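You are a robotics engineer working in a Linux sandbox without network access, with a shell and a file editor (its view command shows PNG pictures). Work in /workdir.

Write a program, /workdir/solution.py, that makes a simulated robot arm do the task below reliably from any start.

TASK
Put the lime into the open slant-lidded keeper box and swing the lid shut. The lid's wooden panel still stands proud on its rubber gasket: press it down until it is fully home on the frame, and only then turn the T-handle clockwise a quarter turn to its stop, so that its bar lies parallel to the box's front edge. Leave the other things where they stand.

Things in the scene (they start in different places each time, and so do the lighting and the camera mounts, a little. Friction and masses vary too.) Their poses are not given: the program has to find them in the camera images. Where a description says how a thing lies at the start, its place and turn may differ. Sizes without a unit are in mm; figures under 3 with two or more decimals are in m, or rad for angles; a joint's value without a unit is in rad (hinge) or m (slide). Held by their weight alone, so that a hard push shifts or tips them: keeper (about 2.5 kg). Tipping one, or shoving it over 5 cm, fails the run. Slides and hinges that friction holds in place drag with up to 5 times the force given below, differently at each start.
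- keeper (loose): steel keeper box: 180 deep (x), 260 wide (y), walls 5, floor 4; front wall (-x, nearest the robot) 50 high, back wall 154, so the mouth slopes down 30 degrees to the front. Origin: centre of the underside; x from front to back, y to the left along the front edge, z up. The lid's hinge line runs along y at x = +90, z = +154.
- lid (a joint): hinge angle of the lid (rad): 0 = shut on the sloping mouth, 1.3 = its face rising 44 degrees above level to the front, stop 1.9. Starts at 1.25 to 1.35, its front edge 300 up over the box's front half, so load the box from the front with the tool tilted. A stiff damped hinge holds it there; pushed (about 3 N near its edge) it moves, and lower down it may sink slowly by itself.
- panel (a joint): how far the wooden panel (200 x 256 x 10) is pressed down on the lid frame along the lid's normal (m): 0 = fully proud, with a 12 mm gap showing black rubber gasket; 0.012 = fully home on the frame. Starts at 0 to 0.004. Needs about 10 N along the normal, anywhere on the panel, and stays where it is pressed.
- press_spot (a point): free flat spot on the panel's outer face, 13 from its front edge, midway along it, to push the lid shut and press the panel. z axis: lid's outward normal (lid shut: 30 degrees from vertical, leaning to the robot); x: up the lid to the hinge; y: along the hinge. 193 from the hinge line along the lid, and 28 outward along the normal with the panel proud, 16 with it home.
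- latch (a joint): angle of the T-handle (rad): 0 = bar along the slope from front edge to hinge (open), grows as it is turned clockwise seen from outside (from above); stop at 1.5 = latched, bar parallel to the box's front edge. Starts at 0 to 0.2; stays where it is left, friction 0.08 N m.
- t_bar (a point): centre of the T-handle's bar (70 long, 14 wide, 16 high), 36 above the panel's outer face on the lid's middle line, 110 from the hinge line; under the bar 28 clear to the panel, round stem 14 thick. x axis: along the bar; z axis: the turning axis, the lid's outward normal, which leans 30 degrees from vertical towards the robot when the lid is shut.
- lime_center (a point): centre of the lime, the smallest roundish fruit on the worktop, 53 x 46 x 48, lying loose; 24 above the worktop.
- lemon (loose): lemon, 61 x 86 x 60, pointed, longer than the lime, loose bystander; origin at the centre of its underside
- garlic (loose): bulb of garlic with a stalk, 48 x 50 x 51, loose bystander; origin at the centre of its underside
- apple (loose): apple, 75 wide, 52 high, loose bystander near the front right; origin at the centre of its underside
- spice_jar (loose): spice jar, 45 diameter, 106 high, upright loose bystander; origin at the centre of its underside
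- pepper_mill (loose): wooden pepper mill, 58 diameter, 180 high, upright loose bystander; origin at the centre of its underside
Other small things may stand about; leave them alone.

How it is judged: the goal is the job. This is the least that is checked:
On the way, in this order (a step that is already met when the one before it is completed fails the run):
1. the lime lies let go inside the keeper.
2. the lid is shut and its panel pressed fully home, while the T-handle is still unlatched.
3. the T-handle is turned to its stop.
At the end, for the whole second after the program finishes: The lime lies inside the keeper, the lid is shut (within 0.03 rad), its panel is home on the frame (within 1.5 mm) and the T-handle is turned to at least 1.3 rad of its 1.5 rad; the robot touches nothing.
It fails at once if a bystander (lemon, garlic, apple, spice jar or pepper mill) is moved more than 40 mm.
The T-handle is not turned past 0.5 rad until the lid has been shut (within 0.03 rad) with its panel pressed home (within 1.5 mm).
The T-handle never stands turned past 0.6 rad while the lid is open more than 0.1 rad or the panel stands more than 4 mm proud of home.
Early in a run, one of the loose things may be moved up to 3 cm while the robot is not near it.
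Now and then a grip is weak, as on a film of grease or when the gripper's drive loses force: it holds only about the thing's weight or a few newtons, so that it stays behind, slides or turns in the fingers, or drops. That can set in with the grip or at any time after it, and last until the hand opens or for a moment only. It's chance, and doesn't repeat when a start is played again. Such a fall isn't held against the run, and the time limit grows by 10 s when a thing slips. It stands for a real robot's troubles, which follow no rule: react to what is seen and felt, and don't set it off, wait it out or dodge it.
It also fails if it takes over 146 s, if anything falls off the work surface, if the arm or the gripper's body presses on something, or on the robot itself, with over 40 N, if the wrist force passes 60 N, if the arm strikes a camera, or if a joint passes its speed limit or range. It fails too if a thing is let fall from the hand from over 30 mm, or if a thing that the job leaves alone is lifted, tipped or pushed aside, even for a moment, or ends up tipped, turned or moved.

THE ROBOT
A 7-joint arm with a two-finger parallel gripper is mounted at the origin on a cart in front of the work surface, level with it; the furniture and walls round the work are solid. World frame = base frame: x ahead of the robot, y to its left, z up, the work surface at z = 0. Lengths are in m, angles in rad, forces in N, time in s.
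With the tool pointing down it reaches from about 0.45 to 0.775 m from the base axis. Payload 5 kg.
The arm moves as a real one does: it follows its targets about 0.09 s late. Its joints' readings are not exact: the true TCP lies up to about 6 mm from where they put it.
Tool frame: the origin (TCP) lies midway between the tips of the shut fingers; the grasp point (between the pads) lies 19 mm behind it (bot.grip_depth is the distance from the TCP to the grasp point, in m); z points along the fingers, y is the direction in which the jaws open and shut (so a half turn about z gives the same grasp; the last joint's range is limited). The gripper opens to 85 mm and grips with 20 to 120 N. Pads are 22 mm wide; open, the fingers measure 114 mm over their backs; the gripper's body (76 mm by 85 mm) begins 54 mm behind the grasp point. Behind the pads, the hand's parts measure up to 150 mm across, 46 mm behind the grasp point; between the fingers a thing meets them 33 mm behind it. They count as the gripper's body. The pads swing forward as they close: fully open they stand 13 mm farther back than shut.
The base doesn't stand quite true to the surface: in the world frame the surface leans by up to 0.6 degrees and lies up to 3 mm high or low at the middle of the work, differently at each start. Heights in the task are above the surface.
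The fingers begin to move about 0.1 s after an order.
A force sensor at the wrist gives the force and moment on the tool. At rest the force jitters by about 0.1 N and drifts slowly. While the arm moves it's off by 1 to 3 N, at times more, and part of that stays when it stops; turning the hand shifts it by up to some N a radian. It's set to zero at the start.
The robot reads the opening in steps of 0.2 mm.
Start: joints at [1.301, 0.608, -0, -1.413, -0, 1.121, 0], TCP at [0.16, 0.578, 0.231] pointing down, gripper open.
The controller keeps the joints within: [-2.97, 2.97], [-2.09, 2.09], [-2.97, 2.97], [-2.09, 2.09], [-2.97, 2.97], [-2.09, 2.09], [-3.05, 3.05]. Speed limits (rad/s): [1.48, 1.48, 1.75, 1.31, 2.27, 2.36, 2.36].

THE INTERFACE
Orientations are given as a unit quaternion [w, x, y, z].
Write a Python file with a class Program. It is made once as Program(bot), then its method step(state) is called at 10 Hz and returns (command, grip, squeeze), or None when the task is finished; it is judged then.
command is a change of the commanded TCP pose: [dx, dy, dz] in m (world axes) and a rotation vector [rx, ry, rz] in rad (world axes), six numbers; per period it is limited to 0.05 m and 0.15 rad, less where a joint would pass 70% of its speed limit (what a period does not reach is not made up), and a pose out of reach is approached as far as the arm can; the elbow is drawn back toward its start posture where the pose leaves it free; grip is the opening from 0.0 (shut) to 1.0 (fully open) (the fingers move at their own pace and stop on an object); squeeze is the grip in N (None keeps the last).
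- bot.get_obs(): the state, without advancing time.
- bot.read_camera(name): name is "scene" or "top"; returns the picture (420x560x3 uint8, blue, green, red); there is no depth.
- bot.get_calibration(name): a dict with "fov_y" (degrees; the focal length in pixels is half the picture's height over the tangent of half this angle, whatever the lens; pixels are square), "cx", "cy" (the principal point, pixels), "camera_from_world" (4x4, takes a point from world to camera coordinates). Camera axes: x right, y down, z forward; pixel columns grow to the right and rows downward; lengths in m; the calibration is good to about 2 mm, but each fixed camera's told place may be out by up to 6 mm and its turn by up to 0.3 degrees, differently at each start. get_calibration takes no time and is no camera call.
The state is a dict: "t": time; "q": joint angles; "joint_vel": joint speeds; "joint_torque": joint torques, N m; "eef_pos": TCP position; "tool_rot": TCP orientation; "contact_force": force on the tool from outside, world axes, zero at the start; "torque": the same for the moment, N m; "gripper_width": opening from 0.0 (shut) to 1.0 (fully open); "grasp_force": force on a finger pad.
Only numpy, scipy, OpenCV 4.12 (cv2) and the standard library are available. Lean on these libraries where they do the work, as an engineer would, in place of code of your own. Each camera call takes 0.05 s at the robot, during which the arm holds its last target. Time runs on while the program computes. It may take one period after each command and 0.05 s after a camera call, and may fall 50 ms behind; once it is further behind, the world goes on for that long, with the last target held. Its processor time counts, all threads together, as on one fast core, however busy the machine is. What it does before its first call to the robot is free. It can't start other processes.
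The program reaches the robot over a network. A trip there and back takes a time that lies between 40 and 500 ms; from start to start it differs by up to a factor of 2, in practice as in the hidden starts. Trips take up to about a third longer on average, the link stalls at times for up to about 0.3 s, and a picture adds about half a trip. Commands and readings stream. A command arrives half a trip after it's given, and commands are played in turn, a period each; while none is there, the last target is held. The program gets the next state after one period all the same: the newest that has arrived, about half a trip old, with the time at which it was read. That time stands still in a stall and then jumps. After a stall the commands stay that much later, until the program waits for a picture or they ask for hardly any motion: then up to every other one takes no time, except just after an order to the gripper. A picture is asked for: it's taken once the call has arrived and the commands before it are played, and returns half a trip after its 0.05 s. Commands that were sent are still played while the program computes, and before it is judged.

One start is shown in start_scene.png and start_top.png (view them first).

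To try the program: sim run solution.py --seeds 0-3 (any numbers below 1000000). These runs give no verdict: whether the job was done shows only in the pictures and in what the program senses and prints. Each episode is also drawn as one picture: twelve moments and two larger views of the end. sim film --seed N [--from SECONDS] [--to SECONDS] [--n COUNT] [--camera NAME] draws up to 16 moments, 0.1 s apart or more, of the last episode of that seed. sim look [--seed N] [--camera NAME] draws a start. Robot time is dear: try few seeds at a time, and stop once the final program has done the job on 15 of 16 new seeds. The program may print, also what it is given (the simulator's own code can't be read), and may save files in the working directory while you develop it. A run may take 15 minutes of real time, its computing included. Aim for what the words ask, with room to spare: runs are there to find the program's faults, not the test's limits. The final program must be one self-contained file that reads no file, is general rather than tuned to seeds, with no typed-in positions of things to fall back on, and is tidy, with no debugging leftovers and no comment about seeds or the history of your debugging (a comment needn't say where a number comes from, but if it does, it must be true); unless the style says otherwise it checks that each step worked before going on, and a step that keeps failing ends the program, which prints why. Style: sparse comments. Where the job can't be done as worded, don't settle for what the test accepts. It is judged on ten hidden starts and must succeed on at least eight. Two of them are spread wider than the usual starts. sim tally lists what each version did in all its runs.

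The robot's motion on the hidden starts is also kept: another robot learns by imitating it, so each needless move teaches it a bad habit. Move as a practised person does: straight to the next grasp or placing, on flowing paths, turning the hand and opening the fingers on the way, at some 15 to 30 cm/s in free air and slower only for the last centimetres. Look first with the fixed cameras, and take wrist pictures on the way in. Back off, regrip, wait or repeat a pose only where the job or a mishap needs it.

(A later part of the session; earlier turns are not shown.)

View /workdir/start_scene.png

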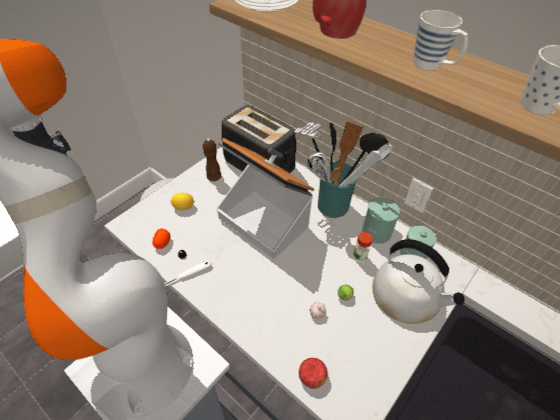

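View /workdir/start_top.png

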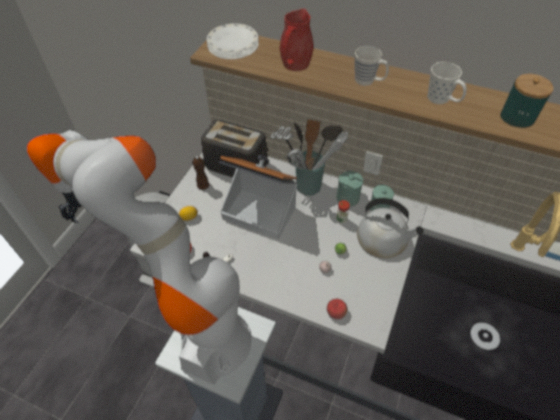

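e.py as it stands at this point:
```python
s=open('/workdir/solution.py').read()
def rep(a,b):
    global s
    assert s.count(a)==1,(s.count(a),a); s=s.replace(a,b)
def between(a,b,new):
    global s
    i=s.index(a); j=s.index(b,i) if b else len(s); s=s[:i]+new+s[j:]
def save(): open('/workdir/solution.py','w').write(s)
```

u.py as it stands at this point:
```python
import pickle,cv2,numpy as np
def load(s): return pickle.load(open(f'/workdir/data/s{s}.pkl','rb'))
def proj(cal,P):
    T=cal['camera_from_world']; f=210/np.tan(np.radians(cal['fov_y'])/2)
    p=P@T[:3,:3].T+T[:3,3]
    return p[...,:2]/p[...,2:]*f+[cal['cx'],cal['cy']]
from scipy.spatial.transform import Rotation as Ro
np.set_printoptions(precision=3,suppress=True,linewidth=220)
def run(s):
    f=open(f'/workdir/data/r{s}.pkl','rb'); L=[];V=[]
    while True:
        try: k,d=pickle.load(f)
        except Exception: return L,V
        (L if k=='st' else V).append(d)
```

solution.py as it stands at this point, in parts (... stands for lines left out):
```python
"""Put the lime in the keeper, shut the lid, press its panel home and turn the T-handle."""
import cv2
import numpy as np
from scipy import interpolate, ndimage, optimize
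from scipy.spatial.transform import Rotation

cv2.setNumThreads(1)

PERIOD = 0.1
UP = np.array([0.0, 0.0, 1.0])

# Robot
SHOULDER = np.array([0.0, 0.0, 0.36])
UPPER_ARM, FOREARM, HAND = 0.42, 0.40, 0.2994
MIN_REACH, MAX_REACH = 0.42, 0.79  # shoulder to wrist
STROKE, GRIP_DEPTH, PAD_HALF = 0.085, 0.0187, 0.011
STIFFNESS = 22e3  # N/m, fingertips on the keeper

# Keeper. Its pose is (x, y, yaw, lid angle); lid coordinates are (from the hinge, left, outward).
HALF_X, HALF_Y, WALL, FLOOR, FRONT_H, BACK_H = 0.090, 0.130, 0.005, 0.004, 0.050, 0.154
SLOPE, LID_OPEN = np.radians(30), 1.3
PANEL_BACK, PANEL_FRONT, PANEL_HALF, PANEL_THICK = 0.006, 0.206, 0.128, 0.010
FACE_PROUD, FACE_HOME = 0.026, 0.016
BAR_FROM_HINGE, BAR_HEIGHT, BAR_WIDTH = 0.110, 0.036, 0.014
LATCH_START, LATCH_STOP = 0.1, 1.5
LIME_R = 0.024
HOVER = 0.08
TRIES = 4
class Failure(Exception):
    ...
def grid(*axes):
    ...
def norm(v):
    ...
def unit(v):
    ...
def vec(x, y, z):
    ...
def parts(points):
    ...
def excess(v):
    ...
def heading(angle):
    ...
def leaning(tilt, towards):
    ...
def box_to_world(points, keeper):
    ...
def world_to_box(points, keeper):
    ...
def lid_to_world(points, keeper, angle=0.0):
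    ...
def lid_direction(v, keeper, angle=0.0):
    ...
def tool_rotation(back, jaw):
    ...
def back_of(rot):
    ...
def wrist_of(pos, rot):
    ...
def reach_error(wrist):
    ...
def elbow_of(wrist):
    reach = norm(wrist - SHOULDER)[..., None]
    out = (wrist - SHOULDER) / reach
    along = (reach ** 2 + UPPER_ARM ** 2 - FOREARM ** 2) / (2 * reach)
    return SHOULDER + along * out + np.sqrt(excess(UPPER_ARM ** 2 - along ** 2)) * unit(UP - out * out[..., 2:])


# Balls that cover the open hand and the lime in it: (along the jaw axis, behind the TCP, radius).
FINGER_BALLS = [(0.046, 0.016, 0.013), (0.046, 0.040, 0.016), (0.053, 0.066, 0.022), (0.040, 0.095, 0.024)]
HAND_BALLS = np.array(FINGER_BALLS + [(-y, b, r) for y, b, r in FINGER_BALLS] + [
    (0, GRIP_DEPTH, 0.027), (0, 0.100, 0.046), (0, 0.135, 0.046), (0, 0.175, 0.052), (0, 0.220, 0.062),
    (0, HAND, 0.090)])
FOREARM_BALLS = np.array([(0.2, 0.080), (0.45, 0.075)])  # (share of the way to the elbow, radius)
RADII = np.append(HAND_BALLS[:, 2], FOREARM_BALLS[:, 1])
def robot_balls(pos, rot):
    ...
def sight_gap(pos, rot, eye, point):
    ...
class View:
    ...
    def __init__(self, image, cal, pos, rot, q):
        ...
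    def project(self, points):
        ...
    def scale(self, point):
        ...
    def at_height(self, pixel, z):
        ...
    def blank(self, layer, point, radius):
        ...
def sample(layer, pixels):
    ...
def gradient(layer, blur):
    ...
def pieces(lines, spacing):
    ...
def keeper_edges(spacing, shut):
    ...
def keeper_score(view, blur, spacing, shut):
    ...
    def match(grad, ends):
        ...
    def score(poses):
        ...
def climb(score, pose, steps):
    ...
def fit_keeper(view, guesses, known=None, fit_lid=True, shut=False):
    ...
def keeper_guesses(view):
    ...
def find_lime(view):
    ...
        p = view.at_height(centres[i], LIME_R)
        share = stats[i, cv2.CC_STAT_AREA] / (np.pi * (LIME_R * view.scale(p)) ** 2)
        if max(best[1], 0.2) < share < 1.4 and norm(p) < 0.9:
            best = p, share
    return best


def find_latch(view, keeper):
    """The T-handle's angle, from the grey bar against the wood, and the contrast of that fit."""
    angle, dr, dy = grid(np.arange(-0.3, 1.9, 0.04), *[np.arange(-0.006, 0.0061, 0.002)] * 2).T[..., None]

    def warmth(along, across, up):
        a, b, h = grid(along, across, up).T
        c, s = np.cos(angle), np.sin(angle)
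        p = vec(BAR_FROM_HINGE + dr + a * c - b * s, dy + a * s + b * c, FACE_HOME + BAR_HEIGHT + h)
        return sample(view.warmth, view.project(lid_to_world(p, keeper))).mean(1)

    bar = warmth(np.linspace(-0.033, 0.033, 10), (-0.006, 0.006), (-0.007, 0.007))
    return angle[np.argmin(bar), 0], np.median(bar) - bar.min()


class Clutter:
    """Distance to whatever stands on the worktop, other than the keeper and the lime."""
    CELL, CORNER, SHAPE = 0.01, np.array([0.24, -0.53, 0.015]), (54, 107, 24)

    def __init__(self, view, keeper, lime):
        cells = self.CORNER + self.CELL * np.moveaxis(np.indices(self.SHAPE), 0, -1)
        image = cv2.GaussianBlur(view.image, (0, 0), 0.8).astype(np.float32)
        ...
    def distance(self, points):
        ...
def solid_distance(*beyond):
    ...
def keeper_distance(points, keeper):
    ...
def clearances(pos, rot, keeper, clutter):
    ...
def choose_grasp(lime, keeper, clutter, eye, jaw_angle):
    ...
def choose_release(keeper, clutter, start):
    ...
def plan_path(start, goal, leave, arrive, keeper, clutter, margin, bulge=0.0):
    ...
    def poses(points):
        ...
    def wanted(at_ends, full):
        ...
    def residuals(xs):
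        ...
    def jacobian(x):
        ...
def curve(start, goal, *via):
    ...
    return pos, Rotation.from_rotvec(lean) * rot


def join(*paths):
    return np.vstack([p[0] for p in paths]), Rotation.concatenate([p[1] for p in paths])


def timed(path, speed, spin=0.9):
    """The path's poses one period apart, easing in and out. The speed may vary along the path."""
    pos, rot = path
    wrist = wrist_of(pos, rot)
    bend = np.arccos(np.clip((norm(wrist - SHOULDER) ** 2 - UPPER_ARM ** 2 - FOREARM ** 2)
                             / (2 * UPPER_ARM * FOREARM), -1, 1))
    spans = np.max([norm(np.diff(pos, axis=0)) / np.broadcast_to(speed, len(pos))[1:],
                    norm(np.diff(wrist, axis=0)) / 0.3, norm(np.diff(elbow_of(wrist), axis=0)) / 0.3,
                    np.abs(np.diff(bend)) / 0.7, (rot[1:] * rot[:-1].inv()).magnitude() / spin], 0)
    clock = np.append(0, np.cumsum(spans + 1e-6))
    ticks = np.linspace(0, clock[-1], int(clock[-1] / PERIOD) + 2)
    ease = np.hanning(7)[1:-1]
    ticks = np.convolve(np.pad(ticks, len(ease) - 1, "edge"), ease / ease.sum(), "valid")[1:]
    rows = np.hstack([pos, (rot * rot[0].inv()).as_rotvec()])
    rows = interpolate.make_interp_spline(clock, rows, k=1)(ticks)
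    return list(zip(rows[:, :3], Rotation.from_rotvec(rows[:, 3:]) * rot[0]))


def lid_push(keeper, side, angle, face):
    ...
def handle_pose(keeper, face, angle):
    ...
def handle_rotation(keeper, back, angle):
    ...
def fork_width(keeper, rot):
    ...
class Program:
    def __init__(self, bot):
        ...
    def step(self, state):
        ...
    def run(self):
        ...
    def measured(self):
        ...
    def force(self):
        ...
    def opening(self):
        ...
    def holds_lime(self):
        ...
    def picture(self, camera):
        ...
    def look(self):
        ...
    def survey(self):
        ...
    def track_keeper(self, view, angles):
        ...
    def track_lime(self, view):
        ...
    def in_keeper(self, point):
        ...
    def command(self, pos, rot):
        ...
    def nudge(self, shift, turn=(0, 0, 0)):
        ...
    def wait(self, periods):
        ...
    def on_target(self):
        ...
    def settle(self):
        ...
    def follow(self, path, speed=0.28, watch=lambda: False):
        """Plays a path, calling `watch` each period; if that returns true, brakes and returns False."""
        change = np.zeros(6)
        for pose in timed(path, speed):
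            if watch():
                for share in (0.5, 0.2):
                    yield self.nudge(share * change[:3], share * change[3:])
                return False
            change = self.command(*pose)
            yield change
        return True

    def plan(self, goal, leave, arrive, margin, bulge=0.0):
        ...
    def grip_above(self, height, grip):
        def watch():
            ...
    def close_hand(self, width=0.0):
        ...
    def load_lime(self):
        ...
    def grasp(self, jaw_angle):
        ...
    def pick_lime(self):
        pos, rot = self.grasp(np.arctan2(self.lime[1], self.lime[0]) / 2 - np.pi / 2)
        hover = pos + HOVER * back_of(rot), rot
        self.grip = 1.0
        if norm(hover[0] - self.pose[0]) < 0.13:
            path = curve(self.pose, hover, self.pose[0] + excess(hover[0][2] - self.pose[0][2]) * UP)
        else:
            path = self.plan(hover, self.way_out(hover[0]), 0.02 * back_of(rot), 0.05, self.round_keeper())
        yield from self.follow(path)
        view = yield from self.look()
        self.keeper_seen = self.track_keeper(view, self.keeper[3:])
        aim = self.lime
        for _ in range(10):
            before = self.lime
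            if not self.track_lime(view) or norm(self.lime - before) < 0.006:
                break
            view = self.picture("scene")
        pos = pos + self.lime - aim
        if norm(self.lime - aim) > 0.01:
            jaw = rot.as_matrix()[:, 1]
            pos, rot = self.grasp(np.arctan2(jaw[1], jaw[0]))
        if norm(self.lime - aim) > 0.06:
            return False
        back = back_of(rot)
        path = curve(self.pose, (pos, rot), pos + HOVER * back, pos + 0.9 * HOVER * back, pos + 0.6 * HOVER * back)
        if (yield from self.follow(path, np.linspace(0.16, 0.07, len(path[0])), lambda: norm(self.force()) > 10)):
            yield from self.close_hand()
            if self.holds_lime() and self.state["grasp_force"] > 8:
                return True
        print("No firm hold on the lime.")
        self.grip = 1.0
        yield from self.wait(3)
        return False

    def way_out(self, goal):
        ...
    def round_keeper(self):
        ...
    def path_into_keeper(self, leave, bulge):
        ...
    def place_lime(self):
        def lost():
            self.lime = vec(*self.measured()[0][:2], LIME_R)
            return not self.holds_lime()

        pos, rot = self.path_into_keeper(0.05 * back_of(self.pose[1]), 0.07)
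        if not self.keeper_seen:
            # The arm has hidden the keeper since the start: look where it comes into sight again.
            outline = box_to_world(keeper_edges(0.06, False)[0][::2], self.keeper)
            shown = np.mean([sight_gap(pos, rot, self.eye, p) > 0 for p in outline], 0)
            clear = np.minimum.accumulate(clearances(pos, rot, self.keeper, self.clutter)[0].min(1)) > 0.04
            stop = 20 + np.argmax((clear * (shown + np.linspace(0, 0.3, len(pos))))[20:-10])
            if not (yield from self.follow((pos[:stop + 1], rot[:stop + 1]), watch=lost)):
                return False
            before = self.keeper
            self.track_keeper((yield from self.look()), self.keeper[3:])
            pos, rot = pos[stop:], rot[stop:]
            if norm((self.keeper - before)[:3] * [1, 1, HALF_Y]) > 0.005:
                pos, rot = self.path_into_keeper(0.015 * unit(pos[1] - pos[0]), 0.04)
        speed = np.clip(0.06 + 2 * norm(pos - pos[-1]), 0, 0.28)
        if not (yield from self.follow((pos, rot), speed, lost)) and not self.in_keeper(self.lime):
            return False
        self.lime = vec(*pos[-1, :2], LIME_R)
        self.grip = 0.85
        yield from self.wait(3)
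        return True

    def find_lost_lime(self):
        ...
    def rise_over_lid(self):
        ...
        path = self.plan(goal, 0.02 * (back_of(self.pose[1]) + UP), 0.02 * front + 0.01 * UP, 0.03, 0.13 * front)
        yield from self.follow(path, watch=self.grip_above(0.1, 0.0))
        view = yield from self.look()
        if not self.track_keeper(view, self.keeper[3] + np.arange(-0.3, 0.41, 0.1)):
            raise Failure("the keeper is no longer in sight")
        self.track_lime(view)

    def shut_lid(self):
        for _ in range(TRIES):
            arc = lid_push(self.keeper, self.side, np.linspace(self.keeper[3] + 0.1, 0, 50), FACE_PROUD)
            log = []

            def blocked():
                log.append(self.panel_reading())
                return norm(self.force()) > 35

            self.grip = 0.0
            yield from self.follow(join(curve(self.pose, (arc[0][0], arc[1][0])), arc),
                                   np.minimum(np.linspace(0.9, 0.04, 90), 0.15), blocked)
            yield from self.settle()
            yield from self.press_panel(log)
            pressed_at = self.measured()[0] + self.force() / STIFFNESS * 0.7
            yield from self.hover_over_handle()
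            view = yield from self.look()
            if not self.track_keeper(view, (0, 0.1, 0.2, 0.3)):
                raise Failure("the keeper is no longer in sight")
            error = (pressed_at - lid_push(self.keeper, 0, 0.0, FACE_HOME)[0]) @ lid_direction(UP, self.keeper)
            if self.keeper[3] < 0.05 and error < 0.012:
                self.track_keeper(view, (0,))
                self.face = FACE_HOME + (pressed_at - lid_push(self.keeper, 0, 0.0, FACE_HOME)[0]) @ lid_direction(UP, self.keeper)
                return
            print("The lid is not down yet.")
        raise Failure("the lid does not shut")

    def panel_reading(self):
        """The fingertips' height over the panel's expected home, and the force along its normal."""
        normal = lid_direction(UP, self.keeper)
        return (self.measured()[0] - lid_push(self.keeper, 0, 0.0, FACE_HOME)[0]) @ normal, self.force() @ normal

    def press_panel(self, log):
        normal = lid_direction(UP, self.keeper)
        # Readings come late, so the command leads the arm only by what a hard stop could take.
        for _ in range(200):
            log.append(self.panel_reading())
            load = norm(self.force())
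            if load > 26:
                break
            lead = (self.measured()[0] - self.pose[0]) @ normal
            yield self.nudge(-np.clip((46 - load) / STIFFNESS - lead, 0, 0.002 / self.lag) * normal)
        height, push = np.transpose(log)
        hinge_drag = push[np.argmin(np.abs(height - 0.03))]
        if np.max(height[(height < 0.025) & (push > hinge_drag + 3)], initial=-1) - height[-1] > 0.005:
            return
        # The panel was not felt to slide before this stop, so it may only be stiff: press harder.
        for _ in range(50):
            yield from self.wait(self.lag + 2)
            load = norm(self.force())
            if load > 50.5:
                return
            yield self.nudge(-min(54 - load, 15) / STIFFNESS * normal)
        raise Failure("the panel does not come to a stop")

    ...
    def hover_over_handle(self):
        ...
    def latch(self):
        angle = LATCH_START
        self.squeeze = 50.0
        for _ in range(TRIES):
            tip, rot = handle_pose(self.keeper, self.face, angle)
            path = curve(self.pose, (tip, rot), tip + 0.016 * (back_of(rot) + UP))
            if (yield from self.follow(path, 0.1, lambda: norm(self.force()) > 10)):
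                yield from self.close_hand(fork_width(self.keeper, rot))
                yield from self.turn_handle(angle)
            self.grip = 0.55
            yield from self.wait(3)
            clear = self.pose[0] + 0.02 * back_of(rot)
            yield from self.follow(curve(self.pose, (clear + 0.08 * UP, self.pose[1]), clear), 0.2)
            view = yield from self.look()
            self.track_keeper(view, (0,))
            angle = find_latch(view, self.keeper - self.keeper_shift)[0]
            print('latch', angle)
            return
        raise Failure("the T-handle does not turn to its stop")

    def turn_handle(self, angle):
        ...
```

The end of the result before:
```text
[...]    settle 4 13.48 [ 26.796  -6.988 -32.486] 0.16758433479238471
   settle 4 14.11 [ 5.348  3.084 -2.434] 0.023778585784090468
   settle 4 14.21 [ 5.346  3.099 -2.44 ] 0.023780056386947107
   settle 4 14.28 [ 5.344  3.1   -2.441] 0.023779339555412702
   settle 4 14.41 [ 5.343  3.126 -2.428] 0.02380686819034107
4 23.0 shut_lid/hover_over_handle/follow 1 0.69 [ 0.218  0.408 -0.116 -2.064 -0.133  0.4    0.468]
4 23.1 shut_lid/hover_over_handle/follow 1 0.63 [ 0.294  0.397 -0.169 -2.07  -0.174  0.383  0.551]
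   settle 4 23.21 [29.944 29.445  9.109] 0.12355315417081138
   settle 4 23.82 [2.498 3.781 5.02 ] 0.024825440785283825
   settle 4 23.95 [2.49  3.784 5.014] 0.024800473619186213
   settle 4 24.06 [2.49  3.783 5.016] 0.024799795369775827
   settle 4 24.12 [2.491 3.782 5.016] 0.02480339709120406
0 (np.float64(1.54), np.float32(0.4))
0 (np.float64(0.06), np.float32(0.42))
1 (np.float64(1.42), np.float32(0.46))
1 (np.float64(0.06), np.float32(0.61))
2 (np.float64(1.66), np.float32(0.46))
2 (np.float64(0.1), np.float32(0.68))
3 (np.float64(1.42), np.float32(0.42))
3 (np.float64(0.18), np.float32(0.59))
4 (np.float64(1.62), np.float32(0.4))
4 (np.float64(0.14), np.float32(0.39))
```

```bash
cd /workdir; python3 - <<'E'
from e import *
rep("# Balls that cover",'''def jacobian_at(q):
    hinges = np.array([UP, (0, 1, 0), UP, (0, -1, 0), UP, (0, 1, 0), UP])
    frames = np.array(list(accumulate(Rotation.from_rotvec(hinges * q[:, None]).as_matrix(), np.matmul)))
    axes = np.einsum("nij,nj->ni", frames, hinges)
    links = frames[:, :, 2] * np.array([0, UPPER_ARM, 0, FOREARM, 0, HAND, 0])[:, None]
    return np.hstack([np.cross(axes, np.cumsum(links[::-1], 0)[::-1]), axes]).T


# Balls that cover''')
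rep('import cv2\n','from itertools import accumulate\n\nimport cv2\n')
rep("STROKE, GRIP","JOINT_SPEEDS = np.array([1.48, 1.48, 1.75, 1.31, 2.27, 2.36, 2.36])\nREST_POSTURE = np.array([1.301, 0.608, 0, -1.413, 0, 1.121, 0])\nSTROKE, GRIP")
save()
E
cat > t5.py <<'E'
from u import *; from solution import *
for name,W in (('all',np.ones(7)),('q3',np.eye(7)[2]),('no1',np.array([0,1,1,1,1,1,1.])),('no17',np.array([0,1,1,1,1,1,0.]))):
 for k in (.2,.5,1,1.5,2,3):
  err=[]
  for s in range(5):
    L,V=run(s); q=L[1]['q'].copy(); e=0
    for a,b in zip(L[1:130],L[2:]):
        if b['t']-a['t']>.35: q=b['q'].copy(); continue
        d=np.r_[b['eef_pos']-a['eef_pos'],(Ro.from_quat(b['tool_rot'],scalar_first=True)*Ro.from_quat(a['tool_rot'],scalar_first=True).inv()).as_rotvec()]
        for _ in range(3):
            J=jacobian_at(q); pull=k*(b['t']-a['t'])/3*W*(REST_POSTURE-q); q=q+pull+np.linalg.pinv(J)@(d/3-J@pull)
        e=max(e,abs(q-b['q']).max())
    err.append(e)
  print(name,k,np.array(err))
def fl(view, keeper, R):
    angle, dr, dy = grid(np.arange(-0.3, 1.9, 0.04), *[np.arange(-0.004, 0.0041, 0.001)] * 2).T[..., None]
    a, b, h = grid(np.linspace(-0.034, 0.034, 10), (-0.007, 0.007), (-0.008, 0.008)).T
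    c, s = np.cos(angle), np.sin(angle)
    bar=vec(a*c-b*s,a*s+b*c,BAR_HEIGHT+h); ring=np.broadcast_to(R*heading(np.arange(20)*np.pi/10)+.002*UP,(len(bar),20,3))
    p=np.hstack([bar,ring])+vec(BAR_FROM_HINGE+dr,dy,FACE_HOME)
    w=sample(view.warmth, view.project(lid_to_world(p, keeper))).mean(1); i=np.argmin(w)
    return np.array([angle[i,0],dr[i,0]*1e3,dy[i,0]*1e3])
for s in range(5):
    L,V=run(s); v=V[-1]; w=View(v['im'],v['cal'],v['pos'],Ro.from_quat(v['rot']),v['q']); print(s,[fl(w,L[-1]['keeper']-v['shift'],R) for R in (.018,.02,.022)])
E
OMP_NUM_THREADS=1 python3 t5.py
```

```text
all 0.2 [0.972 0.285 2.119 0.557 0.432]
all 0.5 [1.994 0.296 2.164 0.769 0.436]
all 1 [2.085 0.62  2.218 0.918 0.695]
all 1.5 [2.127 0.808 2.242 0.974 0.909]
all 2 [2.144 0.936 2.251 0.995 2.089]
all 3 [2.152 1.115 2.256 1.01  2.116]
q3 0.2 [0.846 0.44  0.697 0.213 0.58 ]
q3 0.5 [0.66  0.325 0.534 0.054 0.431]
q3 1 [0.558 0.213 0.492 0.243 0.335]
q3 1.5 [0.661 0.186 0.641 0.477 0.407]
q3 2 [0.764 0.224 0.988 0.731 0.472]
q3 3 [1.972 0.285 2.13  1.514 0.579]
no1 0.2 [0.254 0.193 0.455 0.503 0.231]
no1 0.5 [0.546 0.472 0.33  0.728 0.608]
no1 1 [0.706 0.654 0.608 0.905 0.836]
no1 1.5 [0.762 0.722 0.701 0.971 0.927]
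no1 2 [0.793 0.761 0.746 0.995 0.979]
no1 3 [0.827 0.804 0.794 1.011 1.036]
no17 0.2 [0.359 0.232 0.334 0.175 0.291]
no17 0.5 [0.147 0.073 0.075 0.063 0.089]
no17 1 [0.268 0.175 0.221 0.126 0.213]
no17 1.5 [0.35  0.207 0.32  0.203 0.255]
no17 2 [0.405 0.231 0.387 0.258 0.286]
no17 3 [0.53  0.286 0.468 0.337 0.345]
0 [array([1.34, 2.  , 0.  ]), array([1.34, 4.  , 2.  ]), array([ 1.34,  3.  , -4.  ])]
1 [array([ 1.78, -1.  ,  0.  ]), array([1.54, 4.  , 0.  ]), array([1.54, 4.  , 2.  ])]
2 [array([1.3, 2. , 1. ]), array([1.34, 4.  , 2.  ]), array([ 1.38,  4.  , -4.  ])]
3 [array([ 1.74, -1.  , -1.  ]), array([ 1.74, -3.  ,  3.  ]), array([ 1.74, -4.  ,  4.  ])]
4 [array([1.42, 2.  , 2.  ]), array([1.38, 4.  , 2.  ]), array([ 1.34,  4.  , -4.  ])]
```

```bash
cd /workdir; python3 - <<'E'
from e import *
between("def timed(","    ticks = np.linspace",'''def timed(path, speed, q):
    """The path's poses one period apart, easing in and out. The speed may vary along the path."""
    pos, rot = path
    moves = np.hstack([np.diff(pos, axis=0), (rot[1:] * rot[:-1].inv()).as_rotvec()])
    spans = np.max([norm(moves[:, :3]) / np.broadcast_to(speed, len(pos))[1:], norm(moves[:, 3:]) / 0.9,
                    norm(np.diff(wrist_of(pos, rot), axis=0)) / 0.3], 0)
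    for i, move in enumerate(moves):  # the controller drops any motion that would take a joint too fast
        jacobian = jacobian_at(q)
        pull = 0.55 * spans[i] * (REST_POSTURE - q) * [0, 1, 1, 1, 1, 1, 0]
        change = pull + np.linalg.lstsq(jacobian, move - jacobian @ pull, rcond=1e-3)[0]
        spans[i] = max(spans[i], np.max(np.abs(change) / JOINT_SPEEDS) / 0.55)
        q = q + change
    clock = np.append(0, np.cumsum(spans + 1e-6))
''')
rep("in timed(path, speed):",'in timed(path, speed, self.state["q"]):')
between("def find_latch","class Clutter",'''def find_latch(view, keeper):
    """The T-handle's angle, from its dark grey bar against the wood and the bright washer."""
    angle, dr, dy = grid(np.arange(-0.3, 1.9, 0.04), *[np.arange(-0.004, 0.0041, 0.001)] * 2).T[..., None]
    layer = view.shade + 2 * view.warmth

    def strips(*across):
        a, b = grid(np.linspace(-0.033, 0.033, 12), across).T
        c, s = np.cos(angle), np.sin(angle)
        points = vec(BAR_FROM_HINGE + dr + a * c - b * s, dy + a * s + b * c, FACE_HOME + BAR_HEIGHT)
        return sample(layer, view.project(lid_to_world(points, keeper))).mean(1)

    return angle[np.argmax(strips(-0.015, 0.015) - strips(-0.007, 0, 0.007)), 0]


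''')
between("            if (yield from self.follow(path, 0.1, lambda",None,'''            at_stop = False
            if (yield from self.follow(path, 0.1, lambda: norm(self.force()) > 15)):
                yield from self.close_hand(fork_width(self.keeper, rot))
                at_stop = yield from self.turn_handle(angle)
            self.grip = 0.55
            yield from self.wait(2)
            clear = self.pose[0] + 0.02 * back_of(rot)
            yield from self.follow(curve(self.pose, (clear + 0.08 * UP, self.pose[1]), clear), 0.2)
            view = yield from self.look()
            if not self.track_keeper(view, (0,)):
                raise Failure("the keeper no longer looks shut")
            angle = find_latch(view, self.keeper - self.keeper_shift)
            if at_stop and angle > LATCH_STOP - 0.3:
                return
            print("The T-handle is not at its stop yet.")
            angle = np.clip(angle, LATCH_START, LATCH_STOP - 0.25)
        raise Failure("the T-handle does not turn to its stop")

    def turn_handle(self, start):
        """Turns until the stop is felt, bearing down on the lid and finding the handle's axis by feel."""
        back, lid_axes = back_of(self.pose[1]), lid_direction(np.eye(3), self.keeper)
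        sideways = heading(start + np.pi / 2) @ lid_axes
        give = np.array([1e-4, 1e-4, 0.3e-4]) / self.lag  # m a period for each N
        centre, lowest = self.pose[0].copy(), self.pose[0][2] - 0.005
        angle, rate, read_at = start, 0.0, None
        drag, swing, sway = [], [], []
        while angle < LATCH_STOP + 0.45 and norm(self.force()) < 45 and self.opening() < self.grip * STROKE + 0.005:
            torque = self.state["torque"] @ back
            pos, rot = self.measured()
            jaw = lid_axes @ rot.as_matrix()[:, 1]
            turned = np.arctan2(jaw[0], -jaw[1])
            if turned < LATCH_STOP:
                drag.append(torque)
            elif torque > max(drag[-3:]) + 0.15:
                return True
            if self.state["t"] != read_at:
                read_at = self.state["t"]
                centre += give * (self.force() - 15 * UP)
                centre[2] = max(centre[2], lowest)
                swing.append(np.sin(turned - start))
                sway.append((pos + self.force() / 6e3) @ sideways)
            off_axis = np.dot(swing, np.subtract(sway, sway[0])) / (np.dot(swing, swing) + 0.1)
            rate = min(rate + 0.02, 0.06, max(0.012, (LATCH_STOP + 0.08 - angle) / 3))
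            angle += rate
            rot = handle_rotation(self.keeper, back, angle)
            self.grip = fork_width(self.keeper, rot) / STROKE
            yield self.command(centre + np.clip(off_axis, -0.012, 0.012) * (heading(angle) - heading(start)) @ lid_axes, rot)
        return False
''')
between("    def shut_lid","    def press_panel",'''    def shut_lid(self):
        for _ in range(TRIES):
            arc = lid_push(self.keeper, self.side, np.linspace(self.keeper[3] + 0.1, 0, 50), FACE_PROUD)
            lead_in = curve(self.pose, (arc[0][0], arc[1][0]), (self.pose[0] + arc[0][0]) / 2
                            + excess(norm(self.pose[0] - arc[0][0]) - 0.03) * UP)
            log = []

            def blocked():
                log.append(self.panel_reading())
                return norm(self.force()) > 35

            self.grip = 0.0
            path = join(lead_in, arc)
            yield from self.follow(path, slowing(path, 0.16, 0.04), blocked)
            yield from self.settle()
            yield from self.press_panel(log)
            pressed_at = self.measured()[0] + 0.7 * self.force() / STIFFNESS
            yield from self.hover_over_handle()
            view = yield from self.look()
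            if not self.track_keeper(view, (0, 0.1, 0.2, 0.3)):
                raise Failure("the keeper is no longer in sight")
            if self.keeper[3] < 0.08 and self.over_home(pressed_at) < 0.012:
                self.track_keeper(view, (0,))
                self.face = FACE_HOME + self.over_home(pressed_at)
                return
            print("The lid is not down yet.")
        raise Failure("the lid does not shut")

    def over_home(self, tip):
        """How far the fingertips are from where they would be, by the cameras, with the panel home."""
        return (tip - lid_push(self.keeper, 0, 0.0, FACE_HOME)[0]) @ lid_direction(UP, self.keeper)

    def panel_reading(self):
        return self.over_home(self.measured()[0]), self.force() @ lid_direction(UP, self.keeper)

''')
rep("def timed(",'''def slowing(path, top, end):
    return np.minimum(top, end + 2.5 * norm(path[0] - path[0][-1]))


def timed(''')
rep('''        speed = np.clip(0.06 + 2 * norm(pos - pos[-1]), 0, 0.28)
        if not (yield from self.follow((pos, rot), speed, lost))''','''        path = pos, rot
        if not (yield from self.follow(path, slowing(path, 0.28, 0.06), lost))''')
rep("np.linspace(0.16, 0.07, len(path[0])), lambda: norm(self.force()) > 10","slowing(path, 0.16, 0.05), lambda: norm(self.force()) > 15")
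save()
s=open('dbg.txt').read()+'''
_fl=find_latch
def find_latch(*a):
    r=_fl(*a); print('  latch %.2f'%r); return r
'''
open('dbg.txt','w').write(s)
E
cat > t6.py <<'E'
from u import *; import sys
src=open('solution.py').read()
for c in (1,1.5,2,3,4,8):
  g={}; exec(src.replace('view.shade + 2 *','view.shade + %f *'%c),g); o=[]
  for s in sys.argv[1:]:
    L,V=run(s); v=V[-1]; w=g['View'](v['im'],v['cal'],v['pos'],Ro.from_quat(v['rot']),v['q']); o.append(g['find_latch'](w,L[-1]['keeper']-v['shift']))
  print(c,np.array(o))
E
python3 t6.py 0 1 2 3 4
cat > t3.py <<'E'
from u import *; from solution import *; import time,sys
class Bot:
    def __init__(s,d): s.d=d
    def read_camera(s,c): return s.d[c][0]
    def get_calibration(s,c): return s.d['cal_'+c]
    def get_obs(s): return s.d['st']
def rep(p,path):
    a,b=clearances(*path,p.keeper,p.clutter); w=wrist_of(*path); p.pose=path[0][-1],path[1][-1]
    return '| k %3.0f(b%2d@%2d) c %3.0f r %.3f len %.2f'%(a.min()*1e3,a.min(0).argmin(),a.min(1).argmin(),b.min()*1e3,norm(w-SHOULDER).min(),norm(np.diff(path[0],axis=0)).sum())
rng=np.random.default_rng(0)
for s in range(48):
    d=load(s%16); p=Program(Bot(d)); p.state=d['st']; p.pose=p.measured(); p.survey()
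    if s>=16: p.keeper=rng.uniform([.515,.02,-.3,1.25],[.58,.14,.3,1.35])
    g=p.grasp(np.arctan2(p.lime[1],p.lime[0])/2-np.pi/2); b=back_of(g[1]); f=-heading(p.keeper[2])
    o=rep(p,p.plan((g[0]+.08*b,g[1]),p.way_out(g[0]),.02*b,.05)); p.pose=g
    o+=rep(p,p.path_into_keeper(.05*b,.07)); rb=back_of(p.pose[1]); rel=world_to_box(p.pose[0]+GRIP_DEPTH*rb,p.keeper)[:2]
    side=np.copysign(1,world_to_box(wrist_of(*p.pose),p.keeper)[1])
    o+=rep(p,p.plan(lid_push(p.keeper,side,p.keeper[3]+.15,FACE_PROUD),.02*(rb+UP),.02*(f+.5*UP),.03,.13*f))
    print('%2d'%s,o,p.keeper.round(2),p.lime[:2].round(2),'tilt %.2f gc %.0f'%(np.arccos(min(1,b[2])),1e3*clearances(*g,p.keeper,p.clutter)[1].min()),rel,rb[:2].round(2))
E
OMP_NUM_THREADS=1 python3 t3.py
```

```text
1 [1.54 1.42 1.66 1.42 1.62]
1.5 [1.54 1.42 1.66 1.54 1.5 ]
2 [1.54 1.42 1.66 1.54 1.5 ]
3 [1.54 1.42 1.66 1.54 1.5 ]
4 [1.54 1.42 1.66 1.58 1.5 ]
8 [1.38 1.46 1.5  1.58 1.5 ]
 0 | k  47(b 9@63) c  40 r 0.420 len 1.07| k   7(b13@92) c  38 r 0.417 len 0.66| k  13(b14@ 0) c  42 r 0.419 len 0.52 [ 0.57  0.04 -0.2   1.35] [ 0.46 -0.4 ] tilt 0.15 gc 38 [0.01 0.  ] [-0.56 -0.47]
 1 | k  68(b12@79) c  67 r 0.420 len 0.80| k  18(b13@92) c 108 r 0.419 len 0.41| k  16(b 8@96) c 108 r 0.419 len 0.52 [0.56 0.13 0.18 1.33] [ 0.43 -0.15] tilt 0.00 gc 127 [ 0.01 -0.  ] [-0.48 -0.48]
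 2 | k  56(b 6@68) c  28 r 0.419 len 1.03| k  13(b 6@99) c  13 r 0.419 len 0.58| k  13(b 6@ 0) c  52 r 0.419 len 0.52 [ 0.55  0.05 -0.18  1.34] [ 0.43 -0.31] tilt 0.00 gc 13 [0.01 0.  ] [-0.59 -0.52]
 3 | k 145(b14@99) c  16 r 0.601 len 0.44| k  17(b 2@99) c  10 r 0.420 len 0.50| k  15(b 8@96) c  84 r 0.420 len 0.51 [0.54 0.04 0.03 1.35] [0.51 0.39] tilt 0.00 gc 10 [ 0.01 -0.  ] [-0.55  0.48]
 4 | k  49(b11@80) c  61 r 0.420 len 0.84| k  13(b 6@99) c 100 r 0.417 len 0.45| k  13(b 6@ 0) c 149 r 0.420 len 0.53 [ 0.58  0.07 -0.17  1.33] [ 0.46 -0.17] tilt 0.00 gc 100 [0.01 0.  ] [-0.58 -0.52]
 5 | k  72(b 9@58) c  42 r 0.420 len 1.07| k  10(b13@91) c  42 r 0.416 len 0.68| k  13(b13@ 9) c 112 r 0.416 len 0.61 [ 0.58  0.11 -0.1   1.32] [ 0.42 -0.42] tilt 0.00 gc 42 [0.01 0.  ] [-0.58 -0.45]
 6 | k  49(b11@74) c  36 r 0.420 len 0.97| k  17(b 6@99) c  14 r 0.420 len 0.49| k  15(b 8@96) c  96 r 0.419 len 0.52 [ 0.57  0.06 -0.05  1.36] [ 0.54 -0.3 ] tilt 0.30 gc 14 [0.01 0.  ] [-0.56 -0.47]
 7 | k 110(b13@99) c  32 r 0.508 len 0.32| k  22(b 9@99) c   9 r 0.429 len 0.48| k  16(b 8@96) c 100 r 0.430 len 0.48 [ 0.57  0.12 -0.12  1.33] [0.37 0.46] tilt 0.30 gc 9 [0.01  0.022] [-0.6   0.17]
 8 | k 108(b 9@57) c  40 r 0.420 len 1.06| k  14(b13@92) c  42 r 0.419 len 0.75| k  14(b13@ 7) c 132 r 0.418 len 0.56 [0.56 0.12 0.13 1.32] [ 0.34 -0.4 ] tilt 0.00 gc 67 [0.01 0.  ] [-0.51 -0.45]
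 9 | k  93(b12@77) c  64 r 0.420 len 0.83| k  20(b 2@94) c  68 r 0.420 len 0.40| k  15(b 8@96) c 107 r 0.420 len 0.49 [0.58 0.05 0.11 1.35] [ 0.4  -0.19] tilt 0.00 gc 68 [ 0.01  -0.022] [-0.57 -0.25]
10 | k  49(b11@75) c  46 r 0.420 len 0.95| k  19(b13@83) c  34 r 0.417 len 0.52| k  17(b 8@96) c 118 r 0.418 len 0.55 [ 0.59  0.04 -0.14  1.3 ] [ 0.52 -0.29] tilt 0.15 gc 34 [0.03 0.  ] [-0.7  -0.23]
11 | k 124(b13@99) c  81 r 0.422 len 0.38| k  18(b13@95) c  43 r 0.420 len 0.42| k  16(b 8@96) c 100 r 0.420 len 0.50 [ 0.53  0.07 -0.19  1.3 ] [0.32 0.28] tilt 0.00 gc 43 [0.03  0.022] [-0.6   0.32]
12 | k  70(b11@61) c  44 r 0.420 len 0.95| k  -1(b11@99) c  19 r 0.419 len 0.65| k  -1(b11@ 0) c 121 r 0.420 len 0.57 [ 0.55  0.13 -0.12  1.27] [ 0.36 -0.32] tilt 0.00 gc 19 [0.03 0.  ] [-0.59 -0.58]
13 | k  62(b11@72) c  56 r 0.420 len 0.86| k  18(b13@93) c  36 r 0.419 len 0.53| k  16(b 8@95) c 114 r 0.419 len 0.50 [ 0.58  0.12 -0.1   1.33] [ 0.45 -0.21] tilt 0.00 gc 36 [0.01 0.  ] [-0.6  -0.33]
14 | k 124(b11@61) c  38 r 0.420 len 1.07| k  19(b 2@93) c  22 r 0.420 len 0.66| k  15(b 8@95) c 151 r 0.420 len 0.50 [0.58 0.06 0.15 1.35] [ 0.36 -0.43] tilt 0.00 gc 22 [ 0.01  -0.022] [-0.56 -0.27]
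15 | k  49(b 9@59) c  40 r 0.420 len 1.04| k   9(b 2@87) c  34 r 0.416 len 0.65| k  13(b 6@ 0) c  87 r 0.420 len 0.53 [ 0.57  0.11 -0.19  1.3 ] [ 0.46 -0.39] tilt 0.15 gc 34 [0.01 0.  ] [-0.6  -0.51]
16 | k  48(b 9@60) c  40 r 0.419 len 1.08| k  -1(b11@99) c  30 r 0.419 len 0.69| k  -1(b11@ 0) c  37 r 0.418 len 0.75 [ 0.56  0.05 -0.28  1.25] [ 0.46 -0.4 ] tilt 0.15 gc 38 [0.03 0.  ] [-0.67 -0.48]
17 | k  64(b12@78) c  67 r 0.420 len 0.80| k  13(b13@89) c 106 r 0.417 len 0.43| k  14(b13@ 8) c 106 r 0.417 len 0.55 [0.57 0.13 0.06 1.32] [ 0.43 -0.15] tilt 0.00 gc 127 [0.01 0.  ] [-0.54 -0.42]
18 | k 106(b 6@64) c  28 r 0.419 len 1.03| k  11(b 2@91) c  13 r 0.418 len 0.64| k  12(b 3@ 2) c 108 r 0.420 len 0.50 [0.55 0.13 0.19 1.25] [ 0.43 -0.31] tilt 0.00 gc 13 [ 0.01  -0.023] [-0.52 -0.52]
19 | k 166(b14@99) c  16 r 0.601 len 0.44| k   8(b 6@90) c  10 r 0.417 len 0.52| k   9(b13@ 4) c  95 r 0.419 len 0.53 [0.57 0.02 0.14 1.27] [0.51 0.39] tilt 0.00 gc 10 [0.03  0.022] [-0.66  0.33]
20 | k  48(b11@78) c  64 r 0.420 len 0.84| k  13(b 6@99) c 100 r 0.420 len 0.45| k  13(b 6@ 0) c 147 r 0.420 len 0.52 [ 0.57  0.08 -0.12  1.29] [ 0.46 -0.17] tilt 0.00 gc 100 [0.01 0.  ] [-0.56 -0.55]
21 | k  47(b 9@63) c  39 r 0.420 len 1.07| k   9(b 3@96) c  34 r 0.419 len 0.60| k   9(b 3@ 3) c  32 r 0.420 len 0.50 [0.52 0.03 0.1  1.31] [ 0.42 -0.42] tilt 0.00 gc 42 [ 0.01  -0.022] [-0.48 -0.55]
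22 | k  50(b11@66) c  36 r 0.420 len 0.96| k  20(b 2@93) c  14 r 0.420 len 0.47| k  15(b 8@96) c 126 r 0.420 len 0.49 [0.56 0.07 0.3  1.35] [ 0.54 -0.3 ] tilt 0.30 gc 14 [ 0.01  -0.022] [-0.52 -0.35]
23 | k 101(b13@99) c  32 r 0.508 len 0.32| k  18(b 6@95) c   9 r 0.420 len 0.53| k  16(b 6@ 5) c  81 r 0.419 len 0.50 [0.56 0.1  0.11 1.29] [0.37 0.46] tilt 0.30 gc 9 [0.01  0.022] [-0.64  0.23]
24 | k  55(b 9@57) c  40 r 0.420 len 1.06| k   4(b10@99) c  42 r 0.419 len 0.74| k   4(b10@ 0) c  58 r 0.420 len 0.53 [0.52 0.11 0.02 1.28] [ 0.34 -0.4 ] tilt 0.00 gc 67 [ 0.01  -0.022] [-0.45 -0.58]
25 | k  80(b11@65) c  64 r 0.420 len 0.83| k  14(b 2@90) c  68 r 0.418 len 0.48| k  16(b 2@ 5) c 121 r 0.420 len 0.52 [0.55 0.13 0.26 1.29] [ 0.4  -0.19] tilt 0.00 gc 68 [ 0.03  -0.022] [-0.56 -0.48]
26 | k  48(b11@73) c  45 r 0.420 len 0.96| k  12(b13@94) c  34 r 0.420 len 0.51| k  13(b13@ 4) c  82 r 0.420 len 0.49 [0.55 0.06 0.06 1.28] [ 0.52 -0.29] tilt 0.15 gc 34 [0.01 0.  ] [-0.51 -0.53]
27 | k 116(b13@99) c  81 r 0.422 len 0.38| k  22(b 9@99) c  43 r 0.420 len 0.37| k  16(b 8@96) c  57 r 0.420 len 0.49 [ 0.54  0.13 -0.16  1.31] [0.32 0.28] tilt 0.00 gc 43 [0.01  0.022] [-0.59  0.19]
28 | k  73(b11@62) c  44 r 0.420 len 0.95| k   9(b 3@96) c  19 r 0.419 len 0.59| k   9(b 3@ 3) c 119 r 0.420 len 0.51 [0.52 0.12 0.17 1.27] [ 0.36 -0.32] tilt 0.00 gc 19 [ 0.01  -0.022] [-0.44 -0.59]
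29 | k  48(b11@82) c  56 r 0.420 len 0.87| k  14(b 6@99) c  36 r 0.420 len 0.41| k  14(b 6@ 0) c  44 r 0.419 len 0.52 [ 0.57  0.03 -0.1   1.27] [ 0.45 -0.21] tilt 0.00 gc 36 [0.01 0.  ] [-0.62 -0.48]
30 | k  62(b10@56) c  38 r 0.420 len 1.07| k  -1(b11@99) c  22 r 0.419 len 0.75| k  -1(b11@ 0) c  94 r 0.420 len 0.58 [ 0.54  0.12 -0.16  1.26] [ 0.36 -0.43] tilt 0.00 gc 22 [0.03 0.  ] [-0.61 -0.56]
31 | k  47(b 9@63) c  41 r 0.420 len 1.06| k  -3(b10@99) c  34 r 0.419 len 0.62| k  -3(b10@ 0) c  36 r 0.418 len 0.96 [ 0.54  0.04 -0.25  1.31] [ 0.46 -0.39] tilt 0.15 gc 34 [ 0.03  -0.022] [-0.58 -0.45]
32 | k  49(b 9@58) c  38 r 0.420 len 1.08| k   1(b14@99) c  38 r 0.419 len 0.69| k   1(b14@ 0) c  52 r 0.418 len 0.57 [ 0.53  0.1  -0.18  1.34] [ 0.46 -0.4 ] tilt 0.15 gc 38 [0.03 0.  ] [-0.59 -0.52]
33 | k  49(b12@84) c  74 r 0.420 len 0.81| k  17(b 6@99) c  77 r 0.420 len 0.34| k  16(b 8@96) c  77 r 0.419 len 0.50 [0.54 0.03 0.08 1.34] [ 0.43 -0.15] tilt 0.15 gc 103 [0.01 0.  ] [-0.5  -0.54]
34 | k  83(b 6@63) c  28 r 0.419 len 1.03| k  12(b14@99) c  13 r 0.420 len 0.65| k  12(b14@ 0) c  87 r 0.420 len 0.52 [ 0.54  0.13 -0.    1.29] [ 0.43 -0.31] tilt 0.00 gc 13 [0.01 0.  ] [-0.49 -0.61]
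35 | k  61(b 2@99) c  16 r 0.601 len 0.44| k  20(b 4@99) c  10 r 0.419 len 0.45| k  17(b 8@96) c  79 r 0.418 len 0.54 [0.56 0.14 0.27 1.3 ] [0.51 0.39] tilt 0.00 gc 10 [ 0.03 -0.  ] [-0.72  0.13]
36 | k  49(b11@80) c  55 r 0.420 len 0.83| k  16(b13@91) c 100 r 0.418 len 0.41| k  16(b 8@96) c 154 r 0.420 len 0.50 [0.56 0.08 0.02 1.33] [ 0.46 -0.17] tilt 0.00 gc 100 [0.01 0.  ] [-0.53 -0.51]
37 | k  68(b10@59) c  42 r 0.420 len 1.07| k  17(b 6@99) c  42 r 0.420 len 0.68| k  16(b 8@96) c  87 r 0.420 len 0.50 [0.54 0.11 0.13 1.34] [ 0.42 -0.42] tilt 0.00 gc 42 [0.01 0.  ] [-0.47 -0.56]
38 | k  49(b11@69) c  36 r 0.420 len 0.96| k  17(b 6@99) c  14 r 0.420 len 0.54| k  15(b 8@96) c  95 r 0.420 len 0.50 [0.52 0.11 0.26 1.35] [ 0.54 -0.3 ] tilt 0.30 gc 14 [0.01 0.  ] [-0.39 -0.62]
39 | k  56(b13@99) c  32 r 0.508 len 0.32| k  13(b 2@99) c   9 r 0.420 len 0.52| k  13(b 2@ 0) c  23 r 0.420 len 0.50 [0.52 0.12 0.29 1.35] [0.37 0.46] tilt 0.30 gc 9 [ 0.01 -0.  ] [-0.64  0.45]
40 | k  92(b 9@51) c  40 r 0.420 len 1.06| k  17(b 6@99) c  42 r 0.419 len 0.76| k  16(b 8@95) c 103 r 0.420 len 0.50 [0.52 0.14 0.23 1.33] [ 0.34 -0.4 ] tilt 0.00 gc 67 [0.01 0.  ] [-0.41 -0.61]
41 | k  64(b12@74) c  64 r 0.420 len 0.83| k  22(b13@95) c  68 r 0.420 len 0.39| k  16(b 8@95) c 126 r 0.420 len 0.49 [0.55 0.05 0.18 1.34] [ 0.4  -0.19] tilt 0.00 gc 68 [ 0.01 -0.  ] [-0.48 -0.48]
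42 | k  48(b10@69) c  45 r 0.419 len 0.97| k  13(b 6@99) c  34 r 0.420 len 0.53| k  13(b 6@ 0) c  84 r 0.420 len 0.52 [ 0.53  0.08 -0.03  1.34] [ 0.52 -0.29] tilt 0.15 gc 34 [0.01 0.  ] [-0.51 -0.6 ]
43 | k  72(b12@99) c  81 r 0.422 len 0.38| k  13(b 7@97) c  43 r 0.420 len 0.39| k  13(b 7@ 2) c  74 r 0.420 len 0.49 [0.52 0.11 0.07 1.25] [0.32 0.28] tilt 0.00 gc 43 [0.01  0.022] [-0.63  0.37]
44 | k  95(b12@64) c  44 r 0.420 len 0.95| k  19(b13@95) c  19 r 0.420 len 0.52| k  16(b 8@96) c  81 r 0.420 len 0.51 [0.56 0.02 0.15 1.3 ] [ 0.36 -0.32] tilt 0.00 gc 19 [ 0.03  -0.022] [-0.61 -0.3 ]
45 | k  58(b12@85) c  56 r 0.420 len 0.86| k  26(b 9@99) c  36 r 0.420 len 0.40| k  17(b 8@95) c  40 r 0.420 len 0.50 [0.58 0.03 0.2  1.26] [ 0.45 -0.21] tilt 0.00 gc 36 [0.03 0.  ] [-0.64 -0.36]
46 | k  91(b10@46) c  38 r 0.420 len 1.07| k  12(b 2@91) c  22 r 0.419 len 0.68| k  16(b 2@ 3) c 107 r 0.420 len 0.51 [0.54 0.07 0.28 1.31] [ 0.36 -0.43] tilt 0.00 gc 22 [ 0.03  -0.022] [-0.55 -0.49]
47 | k  49(b 9@66) c  39 r 0.420 len 1.05| k  12(b 2@91) c  34 r 0.419 len 0.59| k  16(b 2@ 3) c  65 r 0.420 len 0.51 [0.53 0.05 0.23 1.27] [ 0.46 -0.39] tilt 0.15 gc 34 [ 0.03  -0.022] [-0.57 -0.46]
```

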